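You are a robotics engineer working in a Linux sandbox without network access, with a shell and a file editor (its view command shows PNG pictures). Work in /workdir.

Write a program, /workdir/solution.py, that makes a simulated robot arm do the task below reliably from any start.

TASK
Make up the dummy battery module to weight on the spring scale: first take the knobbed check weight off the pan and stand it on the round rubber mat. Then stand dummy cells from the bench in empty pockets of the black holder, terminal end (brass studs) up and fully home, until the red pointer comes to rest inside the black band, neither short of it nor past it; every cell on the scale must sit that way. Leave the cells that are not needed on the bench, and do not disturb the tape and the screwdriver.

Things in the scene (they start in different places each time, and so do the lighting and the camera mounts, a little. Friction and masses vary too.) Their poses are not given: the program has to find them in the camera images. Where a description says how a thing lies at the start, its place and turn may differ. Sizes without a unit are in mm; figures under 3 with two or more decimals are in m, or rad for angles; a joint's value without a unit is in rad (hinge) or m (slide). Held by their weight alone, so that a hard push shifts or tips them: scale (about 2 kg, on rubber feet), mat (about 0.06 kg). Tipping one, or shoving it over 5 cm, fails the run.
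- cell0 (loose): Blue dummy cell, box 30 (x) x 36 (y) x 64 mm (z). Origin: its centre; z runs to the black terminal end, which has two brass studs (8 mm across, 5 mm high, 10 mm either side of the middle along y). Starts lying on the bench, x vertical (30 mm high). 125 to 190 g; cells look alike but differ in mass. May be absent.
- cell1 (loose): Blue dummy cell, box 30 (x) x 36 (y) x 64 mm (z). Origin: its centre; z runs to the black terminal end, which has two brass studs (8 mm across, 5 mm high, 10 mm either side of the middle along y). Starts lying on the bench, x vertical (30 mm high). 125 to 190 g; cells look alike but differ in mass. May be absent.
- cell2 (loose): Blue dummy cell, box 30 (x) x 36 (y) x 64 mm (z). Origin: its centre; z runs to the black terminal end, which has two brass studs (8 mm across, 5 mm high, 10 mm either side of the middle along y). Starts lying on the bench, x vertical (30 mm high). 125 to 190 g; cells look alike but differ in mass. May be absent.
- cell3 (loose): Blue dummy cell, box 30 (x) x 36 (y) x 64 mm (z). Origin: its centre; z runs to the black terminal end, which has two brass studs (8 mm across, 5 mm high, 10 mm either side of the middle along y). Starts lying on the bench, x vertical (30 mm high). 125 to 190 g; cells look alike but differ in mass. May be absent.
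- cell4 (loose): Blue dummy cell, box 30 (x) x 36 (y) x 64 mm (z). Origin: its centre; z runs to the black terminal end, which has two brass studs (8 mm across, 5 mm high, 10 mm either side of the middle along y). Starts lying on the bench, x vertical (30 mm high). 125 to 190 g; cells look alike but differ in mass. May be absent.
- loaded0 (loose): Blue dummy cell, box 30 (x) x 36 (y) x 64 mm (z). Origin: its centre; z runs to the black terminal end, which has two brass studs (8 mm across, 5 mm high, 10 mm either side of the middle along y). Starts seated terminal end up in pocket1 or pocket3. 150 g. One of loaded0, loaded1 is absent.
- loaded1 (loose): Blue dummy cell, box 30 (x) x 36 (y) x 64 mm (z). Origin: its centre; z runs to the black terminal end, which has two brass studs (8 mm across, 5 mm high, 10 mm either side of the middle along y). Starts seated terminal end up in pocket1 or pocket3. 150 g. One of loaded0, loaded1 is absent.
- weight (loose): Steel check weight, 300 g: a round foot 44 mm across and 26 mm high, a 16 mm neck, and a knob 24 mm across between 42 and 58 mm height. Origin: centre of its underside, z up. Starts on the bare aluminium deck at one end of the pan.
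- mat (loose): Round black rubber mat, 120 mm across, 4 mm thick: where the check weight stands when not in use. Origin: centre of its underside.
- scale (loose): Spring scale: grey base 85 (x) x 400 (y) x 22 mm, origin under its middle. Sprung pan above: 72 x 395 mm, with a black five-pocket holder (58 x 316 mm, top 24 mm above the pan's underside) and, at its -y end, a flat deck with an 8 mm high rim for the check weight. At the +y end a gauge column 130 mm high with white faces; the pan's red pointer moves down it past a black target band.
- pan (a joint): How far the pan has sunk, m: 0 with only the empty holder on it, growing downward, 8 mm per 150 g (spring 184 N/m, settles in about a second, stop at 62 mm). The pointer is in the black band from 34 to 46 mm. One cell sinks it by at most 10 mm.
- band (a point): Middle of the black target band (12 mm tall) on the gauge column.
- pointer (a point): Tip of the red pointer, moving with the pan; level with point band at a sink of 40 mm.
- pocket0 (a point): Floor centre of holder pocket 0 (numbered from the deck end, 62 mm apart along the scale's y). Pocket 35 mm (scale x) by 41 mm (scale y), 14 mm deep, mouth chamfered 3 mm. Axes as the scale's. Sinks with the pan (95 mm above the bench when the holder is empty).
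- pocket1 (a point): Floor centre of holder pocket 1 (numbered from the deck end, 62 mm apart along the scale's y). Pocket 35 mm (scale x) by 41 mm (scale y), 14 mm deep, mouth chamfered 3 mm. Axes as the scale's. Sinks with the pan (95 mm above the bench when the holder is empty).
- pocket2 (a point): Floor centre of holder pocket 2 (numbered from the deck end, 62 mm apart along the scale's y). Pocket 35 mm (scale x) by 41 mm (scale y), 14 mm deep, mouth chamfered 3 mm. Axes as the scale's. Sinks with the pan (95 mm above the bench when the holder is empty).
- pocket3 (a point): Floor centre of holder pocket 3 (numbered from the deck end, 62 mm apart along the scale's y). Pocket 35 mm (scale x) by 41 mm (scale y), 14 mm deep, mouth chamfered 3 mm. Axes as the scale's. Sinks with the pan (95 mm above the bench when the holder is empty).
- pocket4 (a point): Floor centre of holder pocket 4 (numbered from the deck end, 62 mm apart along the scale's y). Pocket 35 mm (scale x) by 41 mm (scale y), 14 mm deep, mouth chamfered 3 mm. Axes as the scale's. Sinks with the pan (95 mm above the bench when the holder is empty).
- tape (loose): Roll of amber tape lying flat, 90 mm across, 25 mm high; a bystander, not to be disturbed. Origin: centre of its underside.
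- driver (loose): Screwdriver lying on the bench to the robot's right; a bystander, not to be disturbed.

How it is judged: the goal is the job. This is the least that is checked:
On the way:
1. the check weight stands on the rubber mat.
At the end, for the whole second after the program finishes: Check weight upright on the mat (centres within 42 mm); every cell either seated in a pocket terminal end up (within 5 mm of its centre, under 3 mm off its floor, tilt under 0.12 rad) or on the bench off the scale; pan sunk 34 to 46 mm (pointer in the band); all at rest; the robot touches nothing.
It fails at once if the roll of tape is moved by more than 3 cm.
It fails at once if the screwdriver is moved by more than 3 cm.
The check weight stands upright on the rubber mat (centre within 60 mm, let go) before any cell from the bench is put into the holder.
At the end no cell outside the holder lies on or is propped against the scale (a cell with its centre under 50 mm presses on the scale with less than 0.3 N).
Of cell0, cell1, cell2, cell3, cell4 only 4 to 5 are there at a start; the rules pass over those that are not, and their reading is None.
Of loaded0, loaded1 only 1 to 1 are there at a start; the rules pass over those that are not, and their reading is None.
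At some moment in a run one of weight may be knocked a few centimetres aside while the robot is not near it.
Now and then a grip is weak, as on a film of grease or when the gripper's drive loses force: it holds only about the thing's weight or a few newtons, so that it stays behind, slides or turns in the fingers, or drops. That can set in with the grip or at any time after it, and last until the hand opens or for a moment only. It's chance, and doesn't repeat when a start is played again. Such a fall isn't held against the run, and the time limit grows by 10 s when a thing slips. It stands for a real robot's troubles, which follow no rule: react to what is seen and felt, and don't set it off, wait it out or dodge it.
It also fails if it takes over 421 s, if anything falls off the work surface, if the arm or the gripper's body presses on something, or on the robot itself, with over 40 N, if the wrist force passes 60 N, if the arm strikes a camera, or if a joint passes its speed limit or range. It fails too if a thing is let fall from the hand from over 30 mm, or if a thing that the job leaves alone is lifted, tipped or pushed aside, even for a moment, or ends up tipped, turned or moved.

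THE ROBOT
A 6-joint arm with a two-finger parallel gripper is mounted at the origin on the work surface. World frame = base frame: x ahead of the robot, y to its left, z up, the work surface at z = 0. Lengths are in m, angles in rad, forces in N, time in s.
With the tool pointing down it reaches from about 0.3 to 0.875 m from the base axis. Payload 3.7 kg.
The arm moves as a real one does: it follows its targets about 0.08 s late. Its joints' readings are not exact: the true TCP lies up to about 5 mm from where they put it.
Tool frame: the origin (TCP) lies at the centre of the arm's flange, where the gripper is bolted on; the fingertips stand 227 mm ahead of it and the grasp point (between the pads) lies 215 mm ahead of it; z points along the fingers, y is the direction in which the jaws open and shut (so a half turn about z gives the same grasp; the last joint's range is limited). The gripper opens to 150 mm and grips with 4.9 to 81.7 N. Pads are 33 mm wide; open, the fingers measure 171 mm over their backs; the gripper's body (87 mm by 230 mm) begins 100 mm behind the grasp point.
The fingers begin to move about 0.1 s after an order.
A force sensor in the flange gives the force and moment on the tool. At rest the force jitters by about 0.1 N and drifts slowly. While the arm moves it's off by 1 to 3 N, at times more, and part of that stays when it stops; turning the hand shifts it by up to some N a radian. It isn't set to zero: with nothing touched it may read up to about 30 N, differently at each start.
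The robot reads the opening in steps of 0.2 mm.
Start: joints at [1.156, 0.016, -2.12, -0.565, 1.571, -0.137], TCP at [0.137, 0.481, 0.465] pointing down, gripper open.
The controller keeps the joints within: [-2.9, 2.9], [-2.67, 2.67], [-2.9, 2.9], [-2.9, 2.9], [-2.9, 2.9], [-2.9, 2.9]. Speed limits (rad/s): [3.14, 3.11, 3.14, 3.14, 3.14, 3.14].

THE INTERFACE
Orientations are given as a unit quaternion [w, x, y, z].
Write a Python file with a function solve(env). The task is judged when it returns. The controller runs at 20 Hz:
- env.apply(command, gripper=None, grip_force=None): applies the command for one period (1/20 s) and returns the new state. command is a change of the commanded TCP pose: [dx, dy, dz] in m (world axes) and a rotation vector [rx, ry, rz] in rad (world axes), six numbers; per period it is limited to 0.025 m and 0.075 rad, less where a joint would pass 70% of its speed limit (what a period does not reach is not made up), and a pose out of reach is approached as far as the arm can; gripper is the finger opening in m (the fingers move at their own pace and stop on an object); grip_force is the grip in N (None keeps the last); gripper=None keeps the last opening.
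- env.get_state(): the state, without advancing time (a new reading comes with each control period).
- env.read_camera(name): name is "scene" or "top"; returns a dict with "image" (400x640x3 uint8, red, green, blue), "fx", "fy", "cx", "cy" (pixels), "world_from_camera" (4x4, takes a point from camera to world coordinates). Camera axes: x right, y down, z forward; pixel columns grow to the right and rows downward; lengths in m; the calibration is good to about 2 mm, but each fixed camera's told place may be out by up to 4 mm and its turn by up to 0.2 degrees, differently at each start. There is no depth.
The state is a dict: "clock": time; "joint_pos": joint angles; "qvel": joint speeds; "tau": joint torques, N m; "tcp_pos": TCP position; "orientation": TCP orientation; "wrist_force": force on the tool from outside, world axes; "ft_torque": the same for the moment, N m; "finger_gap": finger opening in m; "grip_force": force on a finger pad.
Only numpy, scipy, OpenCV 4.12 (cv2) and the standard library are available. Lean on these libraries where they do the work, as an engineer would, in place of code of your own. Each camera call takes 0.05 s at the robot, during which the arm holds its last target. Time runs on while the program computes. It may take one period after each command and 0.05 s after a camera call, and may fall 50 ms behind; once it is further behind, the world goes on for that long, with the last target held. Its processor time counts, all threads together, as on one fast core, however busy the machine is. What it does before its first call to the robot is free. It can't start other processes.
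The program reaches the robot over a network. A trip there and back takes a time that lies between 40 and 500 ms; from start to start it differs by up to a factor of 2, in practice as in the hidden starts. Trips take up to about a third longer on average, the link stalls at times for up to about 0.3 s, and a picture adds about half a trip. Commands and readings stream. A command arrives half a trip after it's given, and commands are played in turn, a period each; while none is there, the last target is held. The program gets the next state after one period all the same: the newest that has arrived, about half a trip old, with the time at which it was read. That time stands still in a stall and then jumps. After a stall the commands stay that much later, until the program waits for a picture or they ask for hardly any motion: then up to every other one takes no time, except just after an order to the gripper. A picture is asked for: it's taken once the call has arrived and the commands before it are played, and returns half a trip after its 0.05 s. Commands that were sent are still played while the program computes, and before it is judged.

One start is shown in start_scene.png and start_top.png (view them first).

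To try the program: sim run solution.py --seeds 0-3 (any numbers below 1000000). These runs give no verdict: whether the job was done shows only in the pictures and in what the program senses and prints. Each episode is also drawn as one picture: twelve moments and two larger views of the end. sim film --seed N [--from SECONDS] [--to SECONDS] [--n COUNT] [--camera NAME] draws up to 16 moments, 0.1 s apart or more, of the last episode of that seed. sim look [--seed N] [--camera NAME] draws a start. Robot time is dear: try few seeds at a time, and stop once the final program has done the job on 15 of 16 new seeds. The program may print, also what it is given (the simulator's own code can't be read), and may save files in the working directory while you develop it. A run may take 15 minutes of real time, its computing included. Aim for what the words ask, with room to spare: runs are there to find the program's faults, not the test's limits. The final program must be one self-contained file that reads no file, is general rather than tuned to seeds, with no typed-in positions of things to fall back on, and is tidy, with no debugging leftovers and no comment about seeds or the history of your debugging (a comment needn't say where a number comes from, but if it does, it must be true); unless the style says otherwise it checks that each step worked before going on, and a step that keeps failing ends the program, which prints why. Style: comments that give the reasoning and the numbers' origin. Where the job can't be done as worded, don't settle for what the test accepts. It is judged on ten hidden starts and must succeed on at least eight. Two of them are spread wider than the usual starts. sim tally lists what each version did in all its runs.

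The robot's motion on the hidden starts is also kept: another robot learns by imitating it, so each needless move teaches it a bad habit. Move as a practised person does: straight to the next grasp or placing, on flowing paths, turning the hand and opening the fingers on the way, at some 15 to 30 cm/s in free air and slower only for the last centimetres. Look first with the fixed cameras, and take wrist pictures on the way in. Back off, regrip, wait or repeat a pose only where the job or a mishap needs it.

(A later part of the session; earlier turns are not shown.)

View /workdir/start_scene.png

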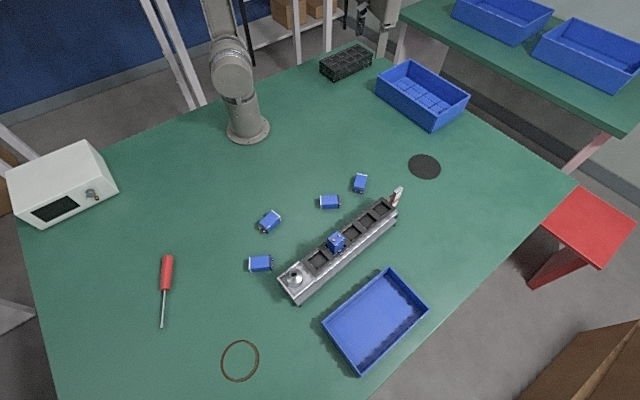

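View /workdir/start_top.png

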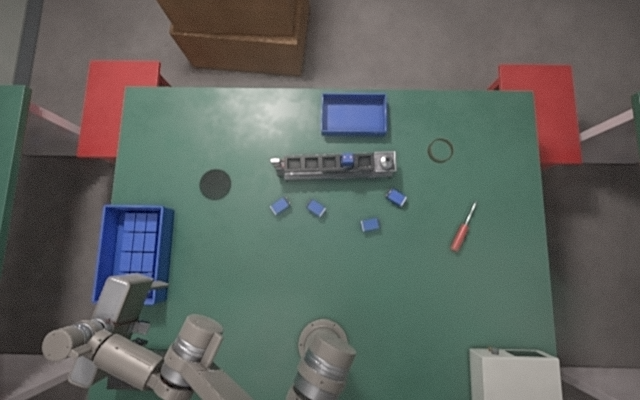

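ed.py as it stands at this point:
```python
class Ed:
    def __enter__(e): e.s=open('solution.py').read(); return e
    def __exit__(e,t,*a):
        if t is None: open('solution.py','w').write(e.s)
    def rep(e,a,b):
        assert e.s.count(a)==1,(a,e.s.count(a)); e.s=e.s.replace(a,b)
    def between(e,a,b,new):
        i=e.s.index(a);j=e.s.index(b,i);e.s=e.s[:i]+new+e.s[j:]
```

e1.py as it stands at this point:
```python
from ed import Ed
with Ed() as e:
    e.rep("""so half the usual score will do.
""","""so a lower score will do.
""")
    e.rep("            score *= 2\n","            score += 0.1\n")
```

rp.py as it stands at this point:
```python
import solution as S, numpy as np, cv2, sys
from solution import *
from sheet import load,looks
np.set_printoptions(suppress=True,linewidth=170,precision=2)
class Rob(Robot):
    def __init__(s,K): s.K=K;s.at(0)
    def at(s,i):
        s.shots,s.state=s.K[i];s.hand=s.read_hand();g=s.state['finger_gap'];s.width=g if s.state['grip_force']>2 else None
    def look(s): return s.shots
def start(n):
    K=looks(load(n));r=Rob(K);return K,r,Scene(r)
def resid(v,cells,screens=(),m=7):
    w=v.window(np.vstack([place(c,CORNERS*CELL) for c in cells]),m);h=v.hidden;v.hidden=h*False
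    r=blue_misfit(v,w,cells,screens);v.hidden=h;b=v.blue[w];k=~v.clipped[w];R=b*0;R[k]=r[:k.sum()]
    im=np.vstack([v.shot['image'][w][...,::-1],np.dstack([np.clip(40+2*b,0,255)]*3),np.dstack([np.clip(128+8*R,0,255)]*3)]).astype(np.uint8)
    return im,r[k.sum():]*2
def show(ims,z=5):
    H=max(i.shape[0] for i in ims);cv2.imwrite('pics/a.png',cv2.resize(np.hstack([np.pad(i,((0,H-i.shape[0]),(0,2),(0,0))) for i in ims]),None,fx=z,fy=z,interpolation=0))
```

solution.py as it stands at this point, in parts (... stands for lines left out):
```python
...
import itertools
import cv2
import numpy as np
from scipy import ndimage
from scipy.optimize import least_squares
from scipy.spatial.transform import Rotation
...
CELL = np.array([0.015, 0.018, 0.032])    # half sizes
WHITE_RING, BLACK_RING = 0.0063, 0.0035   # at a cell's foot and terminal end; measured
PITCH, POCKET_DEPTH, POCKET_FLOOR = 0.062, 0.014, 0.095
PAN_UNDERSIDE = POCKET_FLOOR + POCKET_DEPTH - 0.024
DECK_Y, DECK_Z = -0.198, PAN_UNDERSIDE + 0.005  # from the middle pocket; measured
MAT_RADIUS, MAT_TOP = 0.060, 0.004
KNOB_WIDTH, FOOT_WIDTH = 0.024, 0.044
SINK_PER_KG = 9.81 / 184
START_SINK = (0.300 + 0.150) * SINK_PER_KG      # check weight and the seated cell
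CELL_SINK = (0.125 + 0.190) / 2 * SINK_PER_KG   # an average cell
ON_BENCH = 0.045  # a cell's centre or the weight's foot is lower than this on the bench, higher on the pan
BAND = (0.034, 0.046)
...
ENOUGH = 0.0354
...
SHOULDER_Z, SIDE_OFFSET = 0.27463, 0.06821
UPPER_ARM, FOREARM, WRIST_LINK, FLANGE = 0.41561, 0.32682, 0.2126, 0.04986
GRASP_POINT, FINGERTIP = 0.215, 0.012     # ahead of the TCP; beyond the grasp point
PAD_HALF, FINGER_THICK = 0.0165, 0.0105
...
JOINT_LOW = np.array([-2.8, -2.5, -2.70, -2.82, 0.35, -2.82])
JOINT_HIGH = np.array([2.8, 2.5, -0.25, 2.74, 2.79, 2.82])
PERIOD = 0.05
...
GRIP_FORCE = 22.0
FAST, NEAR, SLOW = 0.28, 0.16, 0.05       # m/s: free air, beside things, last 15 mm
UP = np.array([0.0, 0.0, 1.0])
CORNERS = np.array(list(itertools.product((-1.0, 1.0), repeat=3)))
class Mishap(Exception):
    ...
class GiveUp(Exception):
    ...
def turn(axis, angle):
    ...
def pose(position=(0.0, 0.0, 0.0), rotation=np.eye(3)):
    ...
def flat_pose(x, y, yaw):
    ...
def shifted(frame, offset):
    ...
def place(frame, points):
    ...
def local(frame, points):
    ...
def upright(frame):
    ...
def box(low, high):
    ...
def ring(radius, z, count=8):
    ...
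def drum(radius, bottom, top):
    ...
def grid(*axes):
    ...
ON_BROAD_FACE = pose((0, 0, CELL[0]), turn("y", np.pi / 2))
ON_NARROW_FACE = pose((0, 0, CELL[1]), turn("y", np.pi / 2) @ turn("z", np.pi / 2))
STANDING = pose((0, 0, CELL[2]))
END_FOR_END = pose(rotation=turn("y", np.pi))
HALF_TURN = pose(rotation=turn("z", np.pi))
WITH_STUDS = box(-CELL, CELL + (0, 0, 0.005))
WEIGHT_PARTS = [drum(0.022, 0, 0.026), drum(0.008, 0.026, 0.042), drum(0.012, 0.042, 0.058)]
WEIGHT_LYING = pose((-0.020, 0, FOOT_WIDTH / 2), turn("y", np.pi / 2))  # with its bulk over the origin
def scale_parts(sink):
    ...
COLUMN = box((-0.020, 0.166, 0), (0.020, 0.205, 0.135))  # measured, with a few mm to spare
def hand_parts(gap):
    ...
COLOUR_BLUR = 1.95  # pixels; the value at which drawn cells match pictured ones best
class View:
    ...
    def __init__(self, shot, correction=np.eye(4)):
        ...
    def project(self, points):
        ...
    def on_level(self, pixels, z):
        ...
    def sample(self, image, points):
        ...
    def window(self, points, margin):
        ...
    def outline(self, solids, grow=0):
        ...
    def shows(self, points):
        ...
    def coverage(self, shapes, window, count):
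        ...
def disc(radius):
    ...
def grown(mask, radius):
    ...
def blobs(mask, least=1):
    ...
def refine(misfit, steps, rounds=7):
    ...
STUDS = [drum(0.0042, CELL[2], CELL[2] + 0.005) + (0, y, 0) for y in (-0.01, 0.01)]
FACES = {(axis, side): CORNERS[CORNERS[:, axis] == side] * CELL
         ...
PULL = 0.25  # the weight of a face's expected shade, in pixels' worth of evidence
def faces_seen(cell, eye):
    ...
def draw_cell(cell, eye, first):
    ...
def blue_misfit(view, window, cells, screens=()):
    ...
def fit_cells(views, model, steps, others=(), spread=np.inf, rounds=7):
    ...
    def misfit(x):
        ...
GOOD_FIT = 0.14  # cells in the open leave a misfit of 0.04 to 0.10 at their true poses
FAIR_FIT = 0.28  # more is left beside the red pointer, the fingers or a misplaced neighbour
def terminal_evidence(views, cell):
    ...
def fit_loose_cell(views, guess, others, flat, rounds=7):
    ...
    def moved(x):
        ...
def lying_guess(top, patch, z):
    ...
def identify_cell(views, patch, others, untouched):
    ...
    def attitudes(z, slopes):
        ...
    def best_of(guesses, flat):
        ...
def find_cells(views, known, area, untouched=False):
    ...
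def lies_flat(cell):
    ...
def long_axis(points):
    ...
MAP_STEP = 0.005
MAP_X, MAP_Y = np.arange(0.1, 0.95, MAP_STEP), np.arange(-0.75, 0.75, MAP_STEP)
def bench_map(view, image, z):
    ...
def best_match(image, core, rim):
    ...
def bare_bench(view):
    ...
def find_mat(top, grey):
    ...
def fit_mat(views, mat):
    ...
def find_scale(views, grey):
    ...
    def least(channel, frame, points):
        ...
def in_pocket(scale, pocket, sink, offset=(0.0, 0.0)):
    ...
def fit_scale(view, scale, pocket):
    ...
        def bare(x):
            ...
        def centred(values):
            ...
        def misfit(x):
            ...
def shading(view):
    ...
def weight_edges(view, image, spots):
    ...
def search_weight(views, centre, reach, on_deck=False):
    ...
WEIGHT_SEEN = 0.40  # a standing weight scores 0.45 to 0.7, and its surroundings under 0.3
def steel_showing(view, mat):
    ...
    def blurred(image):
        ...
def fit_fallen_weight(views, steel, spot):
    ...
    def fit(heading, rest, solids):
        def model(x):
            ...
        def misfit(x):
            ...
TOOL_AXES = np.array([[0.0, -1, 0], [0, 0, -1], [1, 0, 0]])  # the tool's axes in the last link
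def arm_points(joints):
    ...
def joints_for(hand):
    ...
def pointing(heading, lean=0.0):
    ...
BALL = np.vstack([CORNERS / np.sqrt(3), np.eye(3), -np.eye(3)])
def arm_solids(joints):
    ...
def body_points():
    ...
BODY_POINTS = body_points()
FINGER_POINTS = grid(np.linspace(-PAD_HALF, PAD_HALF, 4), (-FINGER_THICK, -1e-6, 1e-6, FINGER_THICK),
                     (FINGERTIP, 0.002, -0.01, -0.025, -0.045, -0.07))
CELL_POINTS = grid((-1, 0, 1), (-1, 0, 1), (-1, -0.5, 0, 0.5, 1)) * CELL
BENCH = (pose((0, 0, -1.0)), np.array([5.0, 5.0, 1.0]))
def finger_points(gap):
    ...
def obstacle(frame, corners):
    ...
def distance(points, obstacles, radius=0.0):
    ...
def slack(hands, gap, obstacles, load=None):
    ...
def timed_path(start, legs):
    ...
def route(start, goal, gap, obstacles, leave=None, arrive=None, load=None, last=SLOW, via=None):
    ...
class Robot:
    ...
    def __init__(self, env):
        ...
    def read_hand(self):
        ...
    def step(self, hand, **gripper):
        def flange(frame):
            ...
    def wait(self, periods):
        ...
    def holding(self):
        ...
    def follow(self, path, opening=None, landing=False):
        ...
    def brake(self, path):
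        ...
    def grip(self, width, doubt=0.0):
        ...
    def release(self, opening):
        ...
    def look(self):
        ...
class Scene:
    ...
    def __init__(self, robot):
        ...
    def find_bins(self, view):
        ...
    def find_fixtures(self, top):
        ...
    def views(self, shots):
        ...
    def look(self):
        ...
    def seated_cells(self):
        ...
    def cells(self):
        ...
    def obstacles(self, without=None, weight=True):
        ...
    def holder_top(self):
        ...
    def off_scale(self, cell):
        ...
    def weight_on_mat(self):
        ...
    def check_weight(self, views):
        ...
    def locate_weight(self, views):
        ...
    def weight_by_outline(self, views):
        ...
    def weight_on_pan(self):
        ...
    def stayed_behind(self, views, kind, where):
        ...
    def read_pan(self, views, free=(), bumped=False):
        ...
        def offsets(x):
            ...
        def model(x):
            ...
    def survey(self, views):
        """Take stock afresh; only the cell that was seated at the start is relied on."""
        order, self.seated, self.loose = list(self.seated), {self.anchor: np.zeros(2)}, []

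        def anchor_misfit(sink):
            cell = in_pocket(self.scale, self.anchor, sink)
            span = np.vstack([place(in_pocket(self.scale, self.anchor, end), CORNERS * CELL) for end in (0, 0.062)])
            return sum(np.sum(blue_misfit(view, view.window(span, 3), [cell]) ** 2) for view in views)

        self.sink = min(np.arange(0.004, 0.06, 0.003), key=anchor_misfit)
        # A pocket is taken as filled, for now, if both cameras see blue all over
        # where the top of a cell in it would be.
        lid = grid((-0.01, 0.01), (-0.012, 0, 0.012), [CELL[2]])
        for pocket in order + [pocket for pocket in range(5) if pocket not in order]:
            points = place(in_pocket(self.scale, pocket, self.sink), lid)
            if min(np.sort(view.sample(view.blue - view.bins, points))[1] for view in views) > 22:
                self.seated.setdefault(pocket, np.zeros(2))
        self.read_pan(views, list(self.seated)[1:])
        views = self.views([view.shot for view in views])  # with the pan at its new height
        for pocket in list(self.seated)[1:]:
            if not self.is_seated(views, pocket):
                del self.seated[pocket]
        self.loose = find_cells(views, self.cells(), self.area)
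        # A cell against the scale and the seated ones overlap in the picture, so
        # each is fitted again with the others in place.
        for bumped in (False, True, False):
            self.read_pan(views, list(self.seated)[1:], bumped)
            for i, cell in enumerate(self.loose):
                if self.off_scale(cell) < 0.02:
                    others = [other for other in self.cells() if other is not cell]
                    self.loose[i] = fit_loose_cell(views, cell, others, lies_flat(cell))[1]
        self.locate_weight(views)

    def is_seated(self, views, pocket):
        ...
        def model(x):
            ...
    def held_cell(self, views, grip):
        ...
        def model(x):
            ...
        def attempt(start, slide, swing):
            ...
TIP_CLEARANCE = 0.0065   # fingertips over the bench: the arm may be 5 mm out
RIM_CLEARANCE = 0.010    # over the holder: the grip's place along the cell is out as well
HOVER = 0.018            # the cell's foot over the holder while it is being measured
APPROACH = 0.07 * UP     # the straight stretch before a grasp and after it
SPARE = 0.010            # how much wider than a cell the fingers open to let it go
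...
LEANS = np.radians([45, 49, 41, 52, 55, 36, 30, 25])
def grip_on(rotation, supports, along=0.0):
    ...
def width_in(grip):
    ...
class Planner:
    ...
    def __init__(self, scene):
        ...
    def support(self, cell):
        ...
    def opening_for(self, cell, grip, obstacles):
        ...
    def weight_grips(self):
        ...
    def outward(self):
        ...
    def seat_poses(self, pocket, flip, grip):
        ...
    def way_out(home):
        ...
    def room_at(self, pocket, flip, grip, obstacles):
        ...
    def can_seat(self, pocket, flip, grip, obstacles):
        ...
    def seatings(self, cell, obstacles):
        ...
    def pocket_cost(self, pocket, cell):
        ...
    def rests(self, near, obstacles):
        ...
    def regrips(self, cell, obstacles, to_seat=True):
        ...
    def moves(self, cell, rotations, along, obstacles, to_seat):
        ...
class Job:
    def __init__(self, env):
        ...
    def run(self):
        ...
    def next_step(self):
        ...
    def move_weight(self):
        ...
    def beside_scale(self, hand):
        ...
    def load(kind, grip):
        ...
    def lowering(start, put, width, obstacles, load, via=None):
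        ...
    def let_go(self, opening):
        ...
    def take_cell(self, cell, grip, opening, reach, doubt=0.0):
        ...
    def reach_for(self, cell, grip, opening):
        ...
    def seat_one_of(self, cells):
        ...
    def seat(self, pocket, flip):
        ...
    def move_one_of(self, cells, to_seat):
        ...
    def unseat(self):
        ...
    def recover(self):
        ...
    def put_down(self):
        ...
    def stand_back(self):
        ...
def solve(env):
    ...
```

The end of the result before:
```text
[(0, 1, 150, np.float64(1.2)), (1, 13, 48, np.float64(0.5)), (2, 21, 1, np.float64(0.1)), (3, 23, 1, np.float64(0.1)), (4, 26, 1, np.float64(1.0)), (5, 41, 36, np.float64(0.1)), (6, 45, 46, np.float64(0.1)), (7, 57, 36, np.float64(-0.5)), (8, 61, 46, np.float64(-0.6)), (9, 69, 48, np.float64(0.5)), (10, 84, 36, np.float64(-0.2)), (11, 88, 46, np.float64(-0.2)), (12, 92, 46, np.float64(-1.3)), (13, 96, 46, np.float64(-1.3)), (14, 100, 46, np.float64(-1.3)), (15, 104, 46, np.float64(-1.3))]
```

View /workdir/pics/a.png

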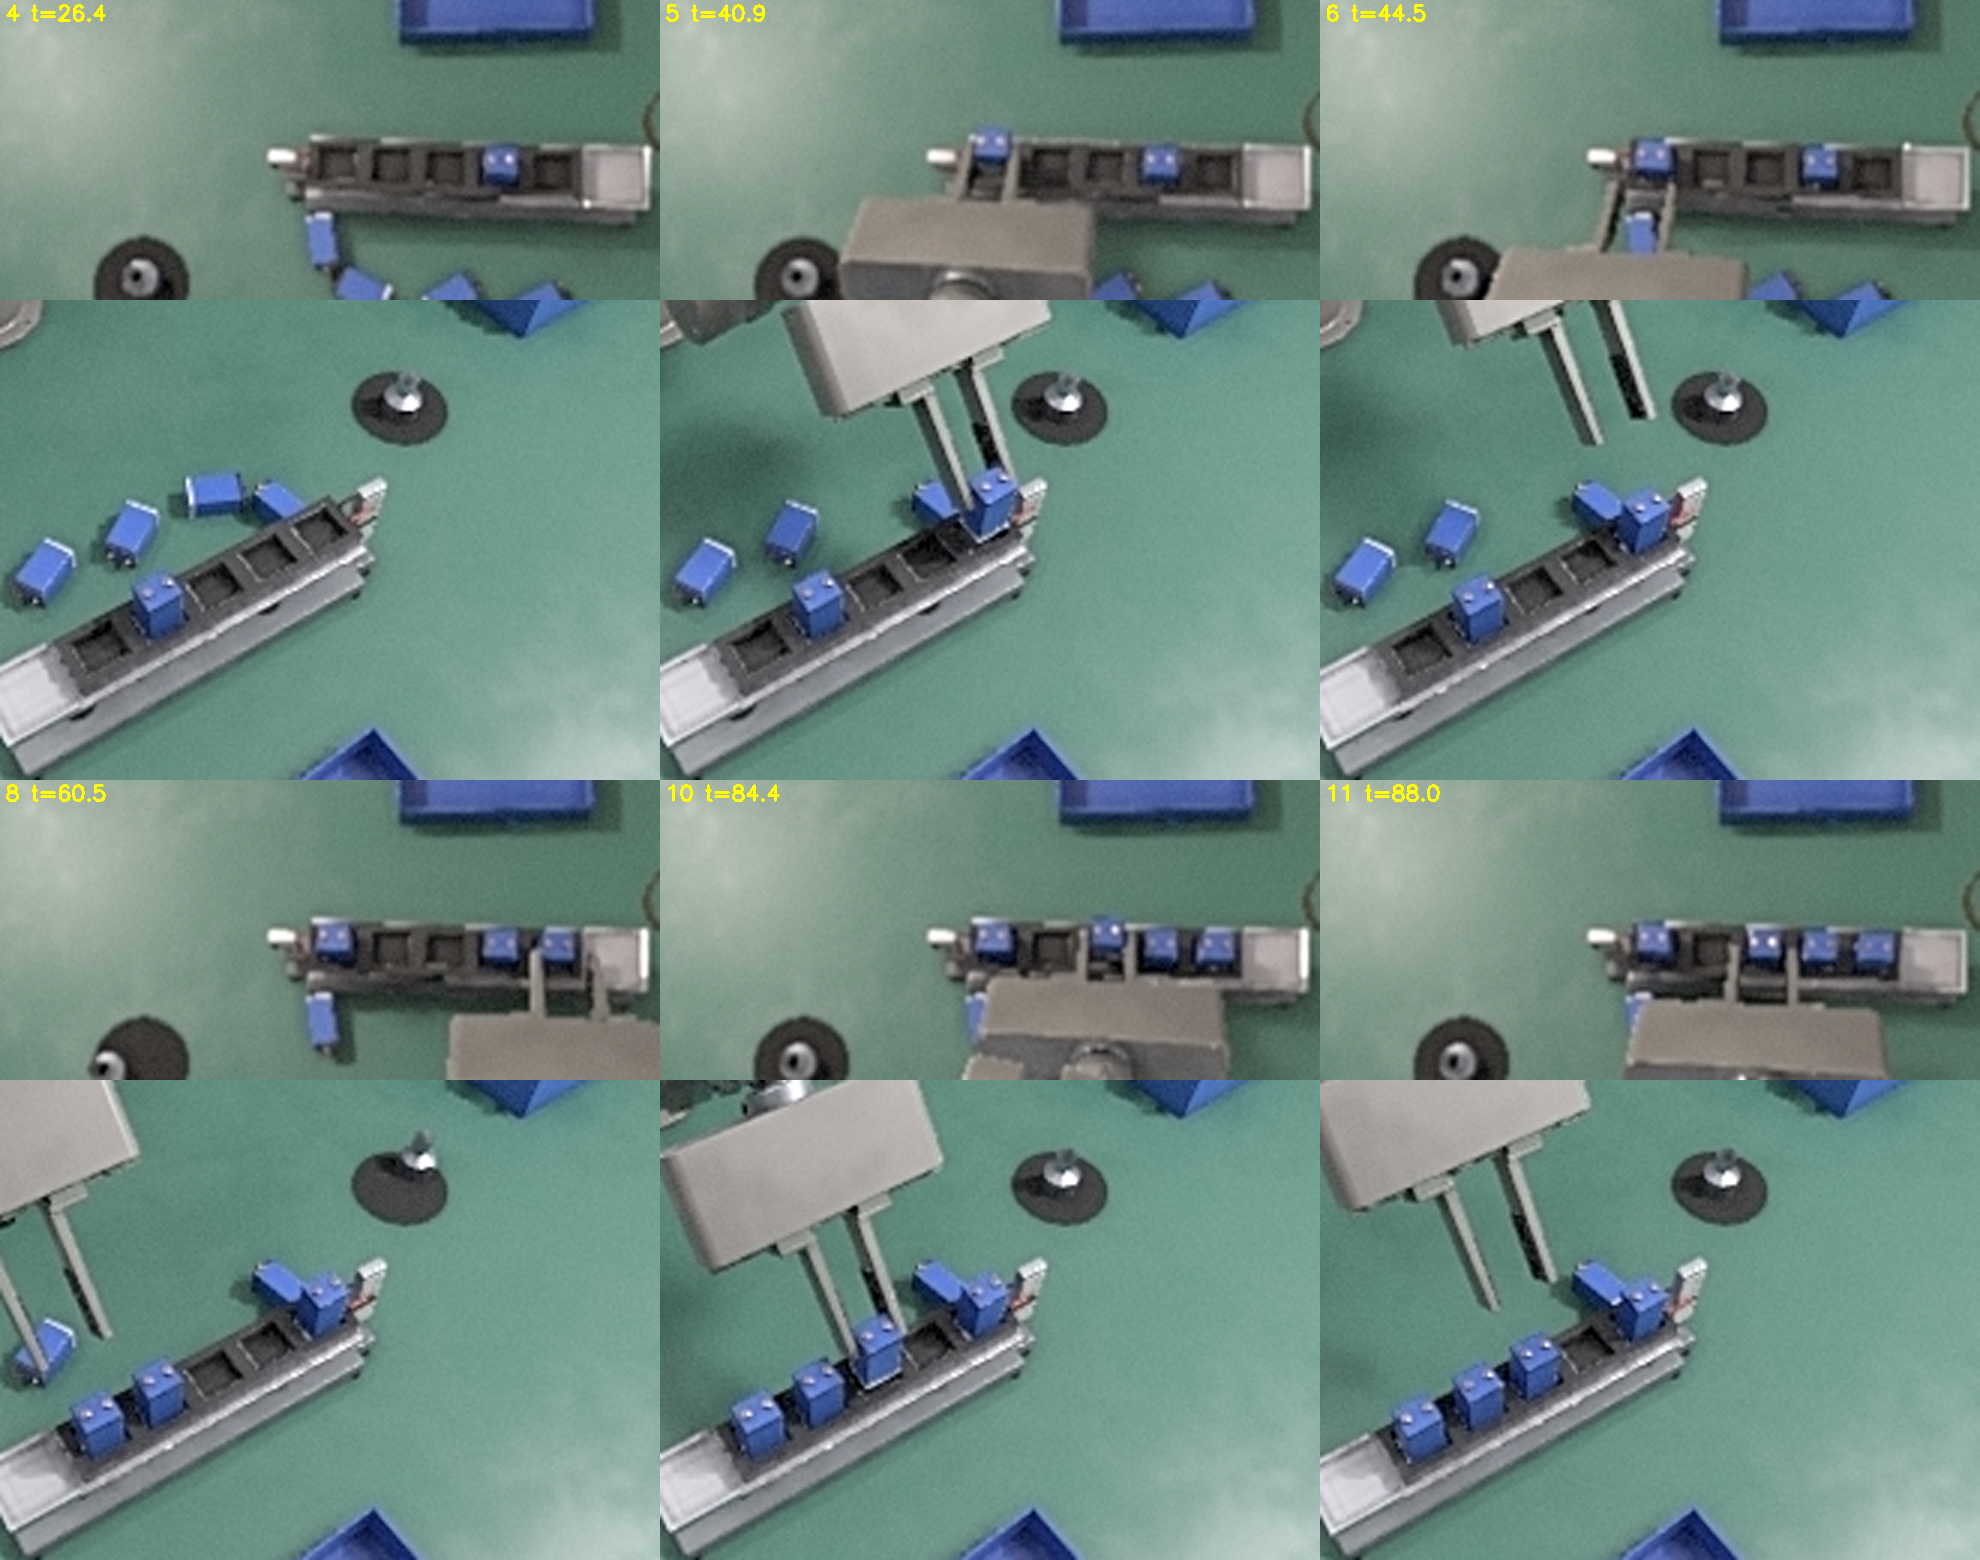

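```bash
cd /workdir && cat > e1.py <<'E'
from ed import Ed
with Ed() as e:
    e.rep('''        for pocket in list(self.seated)[1:]:
            if not self.is_seated(views, pocket):
                del self.seated[pocket]
        self.loose = find_cells(views, self.cells(), self.area)
''','''        # Cells on the bench can show right behind those on the pan, so they are found first.
        over_pan = views[0].outline(views[0].pan + [place(cell, CORNERS * CELL) for cell in self.cells()], 2)
        self.loose = find_cells(views, self.cells(), self.area & ~over_pan)
        self.read_pan(views, list(self.seated)[1:])
        for pocket in list(self.seated)[1:]:
            if not self.is_seated(views, pocket):
                del self.seated[pocket]
        self.loose = find_cells(views, self.seated_cells(), self.area)
''')
E
python3 e1.py; cat > t38.py <<'E'
from rp import *
import time
K,r,sc=start(27);r.at(12);t=time.time();sc.survey(sc.look());print(time.time()-t,list(sc.seated),sc.sink,[(c[:3,3],c[2,:3]) for c in sc.loose],sc.scale[:2,3])
pl=Planner(sc);c=sc.loose[0];ob=sc.obstacles(without=c)
for lean in np.r_[LEANS,np.radians([20,15,10])]:
    g=grip_on(pointing(0,lean),[(STANDING,POCKET_DEPTH+RIM_CLEARANCE)]);h=pl.seat_poses(3,np.eye(4),g)
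    print(round(np.degrees(lean)),pl.can_seat(3,np.eye(4),g,ob),pl.room_at(3,np.eye(4),g,ob),joints_for(np.array(h)).ravel())
print('regrips',next(pl.regrips(c,ob,False),None) is not None,next(pl.regrips(c,ob,True),None) is not None)
R=pl.rests(c,ob);print(len(R),[(x[:2,3].round(2).tolist(),round(x[2,2])) for x in R if next(pl.seatings(x,ob),None) is not None][:200])
K,r,sc=start(24);r.at(len(K)-1);sc.survey(sc.look());print(list(sc.seated),sc.sink,len(sc.loose));pl=Planner(sc)
sc.loose.append(sc.seated_cells()[-1]);sc.seated.popitem();c=sc.loose[-1];ob=sc.obstacles(without=c)
for lean in (0,15,30,45):
    g=grip_on(pointing(0,np.radians(lean)),[pl.support(c)]);print(lean,g[:3,3],pl.opening_for(c,g,ob),slack((c@g)[None],.046,ob))
for g,o,rest in itertools.islice(pl.regrips(c,ob,False),3): print(o,rest[:3,3],(c@g)[:3,2],Job.lowering(c@g,rest@g,.036,ob,Job.load('cell',g)) is not None,route(r.hand,c@g,o,sc.obstacles(),None,APPROACH) is not None)
E
python3 t38.py
```

```text
2.0021109580993652 [1, 0, 2, 4] 0.029292070016139975 [(array([0.51, 0.12, 0.02]), array([-0.,  1.,  0.]))] [ 0.58 -0.03]
45 False 0.0069999999999999915 [-0.07  1.05 -2.47 -2.74  1.58 -0.     nan   nan   nan   nan   nan   nan]
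49 False -1.0 [nan nan nan nan nan nan nan nan nan nan nan nan]
41 True 0.0069999999999999915 [-0.07  0.96 -2.49 -2.59  1.57 -0.   -0.07  1.1  -2.44 -2.69  1.57 -0.  ]
52 False -1.0 [nan nan nan nan nan nan nan nan nan nan nan nan]
55 False -1.0 [nan nan nan nan nan nan nan nan nan nan nan nan]
36 True 0.0069999999999999915 [-0.07  0.84 -2.49 -2.39  1.57 -0.   -0.07  0.99 -2.46 -2.51  1.57 -0.  ]
30 True 0.0069999999999999915 [-0.07  0.71 -2.47 -2.13  1.57 -0.01 -0.07  0.86 -2.45 -2.27  1.57 -0.01]
25 True 0.007000000000000005 [-0.07  0.61 -2.43 -1.91  1.57 -0.01 -0.07  0.76 -2.43 -2.05  1.57 -0.01]
20 True 0.0069999999999999915 [-0.07  0.53 -2.38 -1.69  1.57 -0.   -0.07  0.67 -2.39 -1.84  1.57 -0.  ]
15 True 0.0069999999999999915 [-0.07  0.47 -2.31 -1.48  1.57 -0.   -0.07  0.6  -2.33 -1.62  1.57 -0.  ]
10 True 0.0069999999999999915 [-0.07  0.43 -2.24 -1.28  1.57 -0.   -0.07  0.55 -2.27 -1.42  1.57 -0.  ]
regrips False False
314 [([0.47, 0.1], 0), ([0.47, 0.1], 0), ([0.46, 0.14], 0), ([0.46, 0.14], 0), ([0.43, 0.09], 0), ([0.43, 0.09], 0), ([0.42, 0.13], 0), ([0.42, 0.13], 0), ([0.48, 0.2], 1), ([0.48, 0.2], 0), ([0.48, 0.2], 0), ([0.44, 0.19], 0), ([0.44, 0.19], 0), ([0.48, 0.2], 1), ([0.44, 0.04], 0), ([0.44, 0.04], 0), ([0.41, 0.17], 0), ([0.41, 0.17], 0), ([0.39, 0.08], 0), ([0.39, 0.08], 0), ([0.38, 0.12], 0), ([0.38, 0.12], 0), ([0.39, 0.08], 0), ([0.39, 0.08], 0), ([0.38, 0.12], 0), ([0.38, 0.12], 0), ([0.4, 0.04], 0), ([0.4, 0.04], 0), ([0.4, 0.04], 0), ([0.4, 0.04], 0), ([0.37, 0.16], 0), ([0.37, 0.16], 0), ([0.39, 0.21], 0), ([0.39, 0.21], 0), ([0.37, 0.16], 0), ([0.37, 0.16], 0), ([0.4, -0.0], 0), ([0.4, -0.0], 0), ([0.4, -0.0], 0), ([0.4, -0.0], 0), ([0.35, 0.19], 0), ([0.35, 0.19], 0), ([0.35, 0.19], 0), ([0.35, 0.19], 0), ([0.4, -0.04], 0), ([0.4, -0.04], 0), ([0.36, 0.25], 0), ([0.36, 0.25], 0), ([0.4, -0.04], 0), ([0.4, -0.04], 0), ([0.33, 0.23], 0), ([0.33, 0.23], 0), ([0.33, 0.23], 0), ([0.33, 0.23], 0), ([0.39, -0.08], 0), ([0.39, -0.08], 0), ([0.34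, 0.28], 0), ([0.34, 0.28], 0), ([0.39, -0.08], 0), ([0.39, -0.08], 0), ([0.31, 0.26], 0), ([0.31, 0.26], 0), ([0.34, 0.28], 0), ([0.34, 0.28], 0), ([0.42, -0.13], 0), ([0.42, -0.13], 0), ([0.46, -0.14], 0), ([0.46, -0.14], 0), ([0.31, 0.26], 0), ([0.31, 0.26], 0), ([0.38, -0.12], 0), ([0.38, -0.12], 0), ([0.31, 0.32], 0), ([0.31, 0.32], 0), ([0.28, 0.29], 0), ([0.28, 0.29], 0), ([0.33, 0.34], 0), ([0.33, 0.34], 0), ([0.38, -0.12], 0), ([0.38, -0.12], 0), ([0.31, 0.32], 0), ([0.31, 0.32], 0), ([0.41, -0.17], 0), ([0.41, -0.17], 0), ([0.37, -0.16], 0), ([0.37, -0.16], 0), ([0.28, 0.29], 0), ([0.28, 0.29], 0), ([0.44, -0.19], 0), ([0.44, -0.19], 0), ([0.37, -0.16], 0), ([0.37, -0.16], 0), ([0.35, -0.19], 0), ([0.35, -0.19], 0), ([0.39, -0.21], 0), ([0.39, -0.21], 0), ([0.42, -0.23], 0), ([0.42, -0.23], 0), ([0.35, -0.19], 0), ([0.35, -0.19], 0), ([0.46, -0.25], 1), ([0.33, -0.23], 0), ([0.33, -0.23], 0), ([0.36, -0.25], 0), ([0.36, -0.25], 0), ([0.46, -0.25], 1), ([0.4, -0.27], 0), ([0.4, -0.27], 0), ([0.33, -0.23], 0), ([0.33, -0.23], 0), ([0.43, -0.29], 0), ([0.43, -0.29], 0), ([0.43, -0.29], 1), ([0.31, -0.26], 0), ([0.31, -0.26], 0), ([0.34, -0.28], 0), ([0.34, -0.28], 0), ([0.43, -0.29], 1), ([0.37, -0.31], 0), ([0.37, -0.31], 0), ([0.31, -0.26], 0), ([0.31, -0.26], 0), ([0.28, -0.29], 0), ([0.28, -0.29], 0), ([0.34, -0.28], 0), ([0.34, -0.28], 0), ([0.4, -0.33], 0), ([0.4, -0.33], 0), ([0.4, -0.33], 1), ([0.31, -0.32], 0), ([0.31, -0.32], 0), ([0.37, -0.31], 0), ([0.37, -0.31], 0), ([0.33, -0.34], 0), ([0.33, -0.34], 0), ([0.28, -0.29], 0), ([0.28, -0.29], 0), ([0.4, -0.33], 0), ([0.4, -0.33], 0), ([0.4, -0.33], 1), ([0.31, -0.32], 0), ([0.31, -0.32], 0), ([0.36, -0.37], 0), ([0.36, -0.37], 0), ([0.36, -0.37], 1), ([0.33, -0.34], 0), ([0.33, -0.34], 0), ([0.36, -0.37], 0), ([0.36, -0.37], 0), ([0.36, -0.37], 1)]
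[1, 0, 2, 4] 0.03717314174418351 1
0 [0. 0. 0.] 0.049999999999999996 [0.01]
15 [0. 0. 0.] 0.049999999999999996 [0.]
30 [0.   0.   0.01] 0.049999999999999996 [0.]
45 [0.   0.   0.01] 0.049999999999999996 [0.]
0.049999999999999996 [0.51 0.1  0.03] [-0. -0. -1.] False True
0.054 [0.51 0.1  0.03] [ 0. -0. -1.] False True
0.054 [0.51 0.1  0.03] [-0.  0. -1.] False True
```

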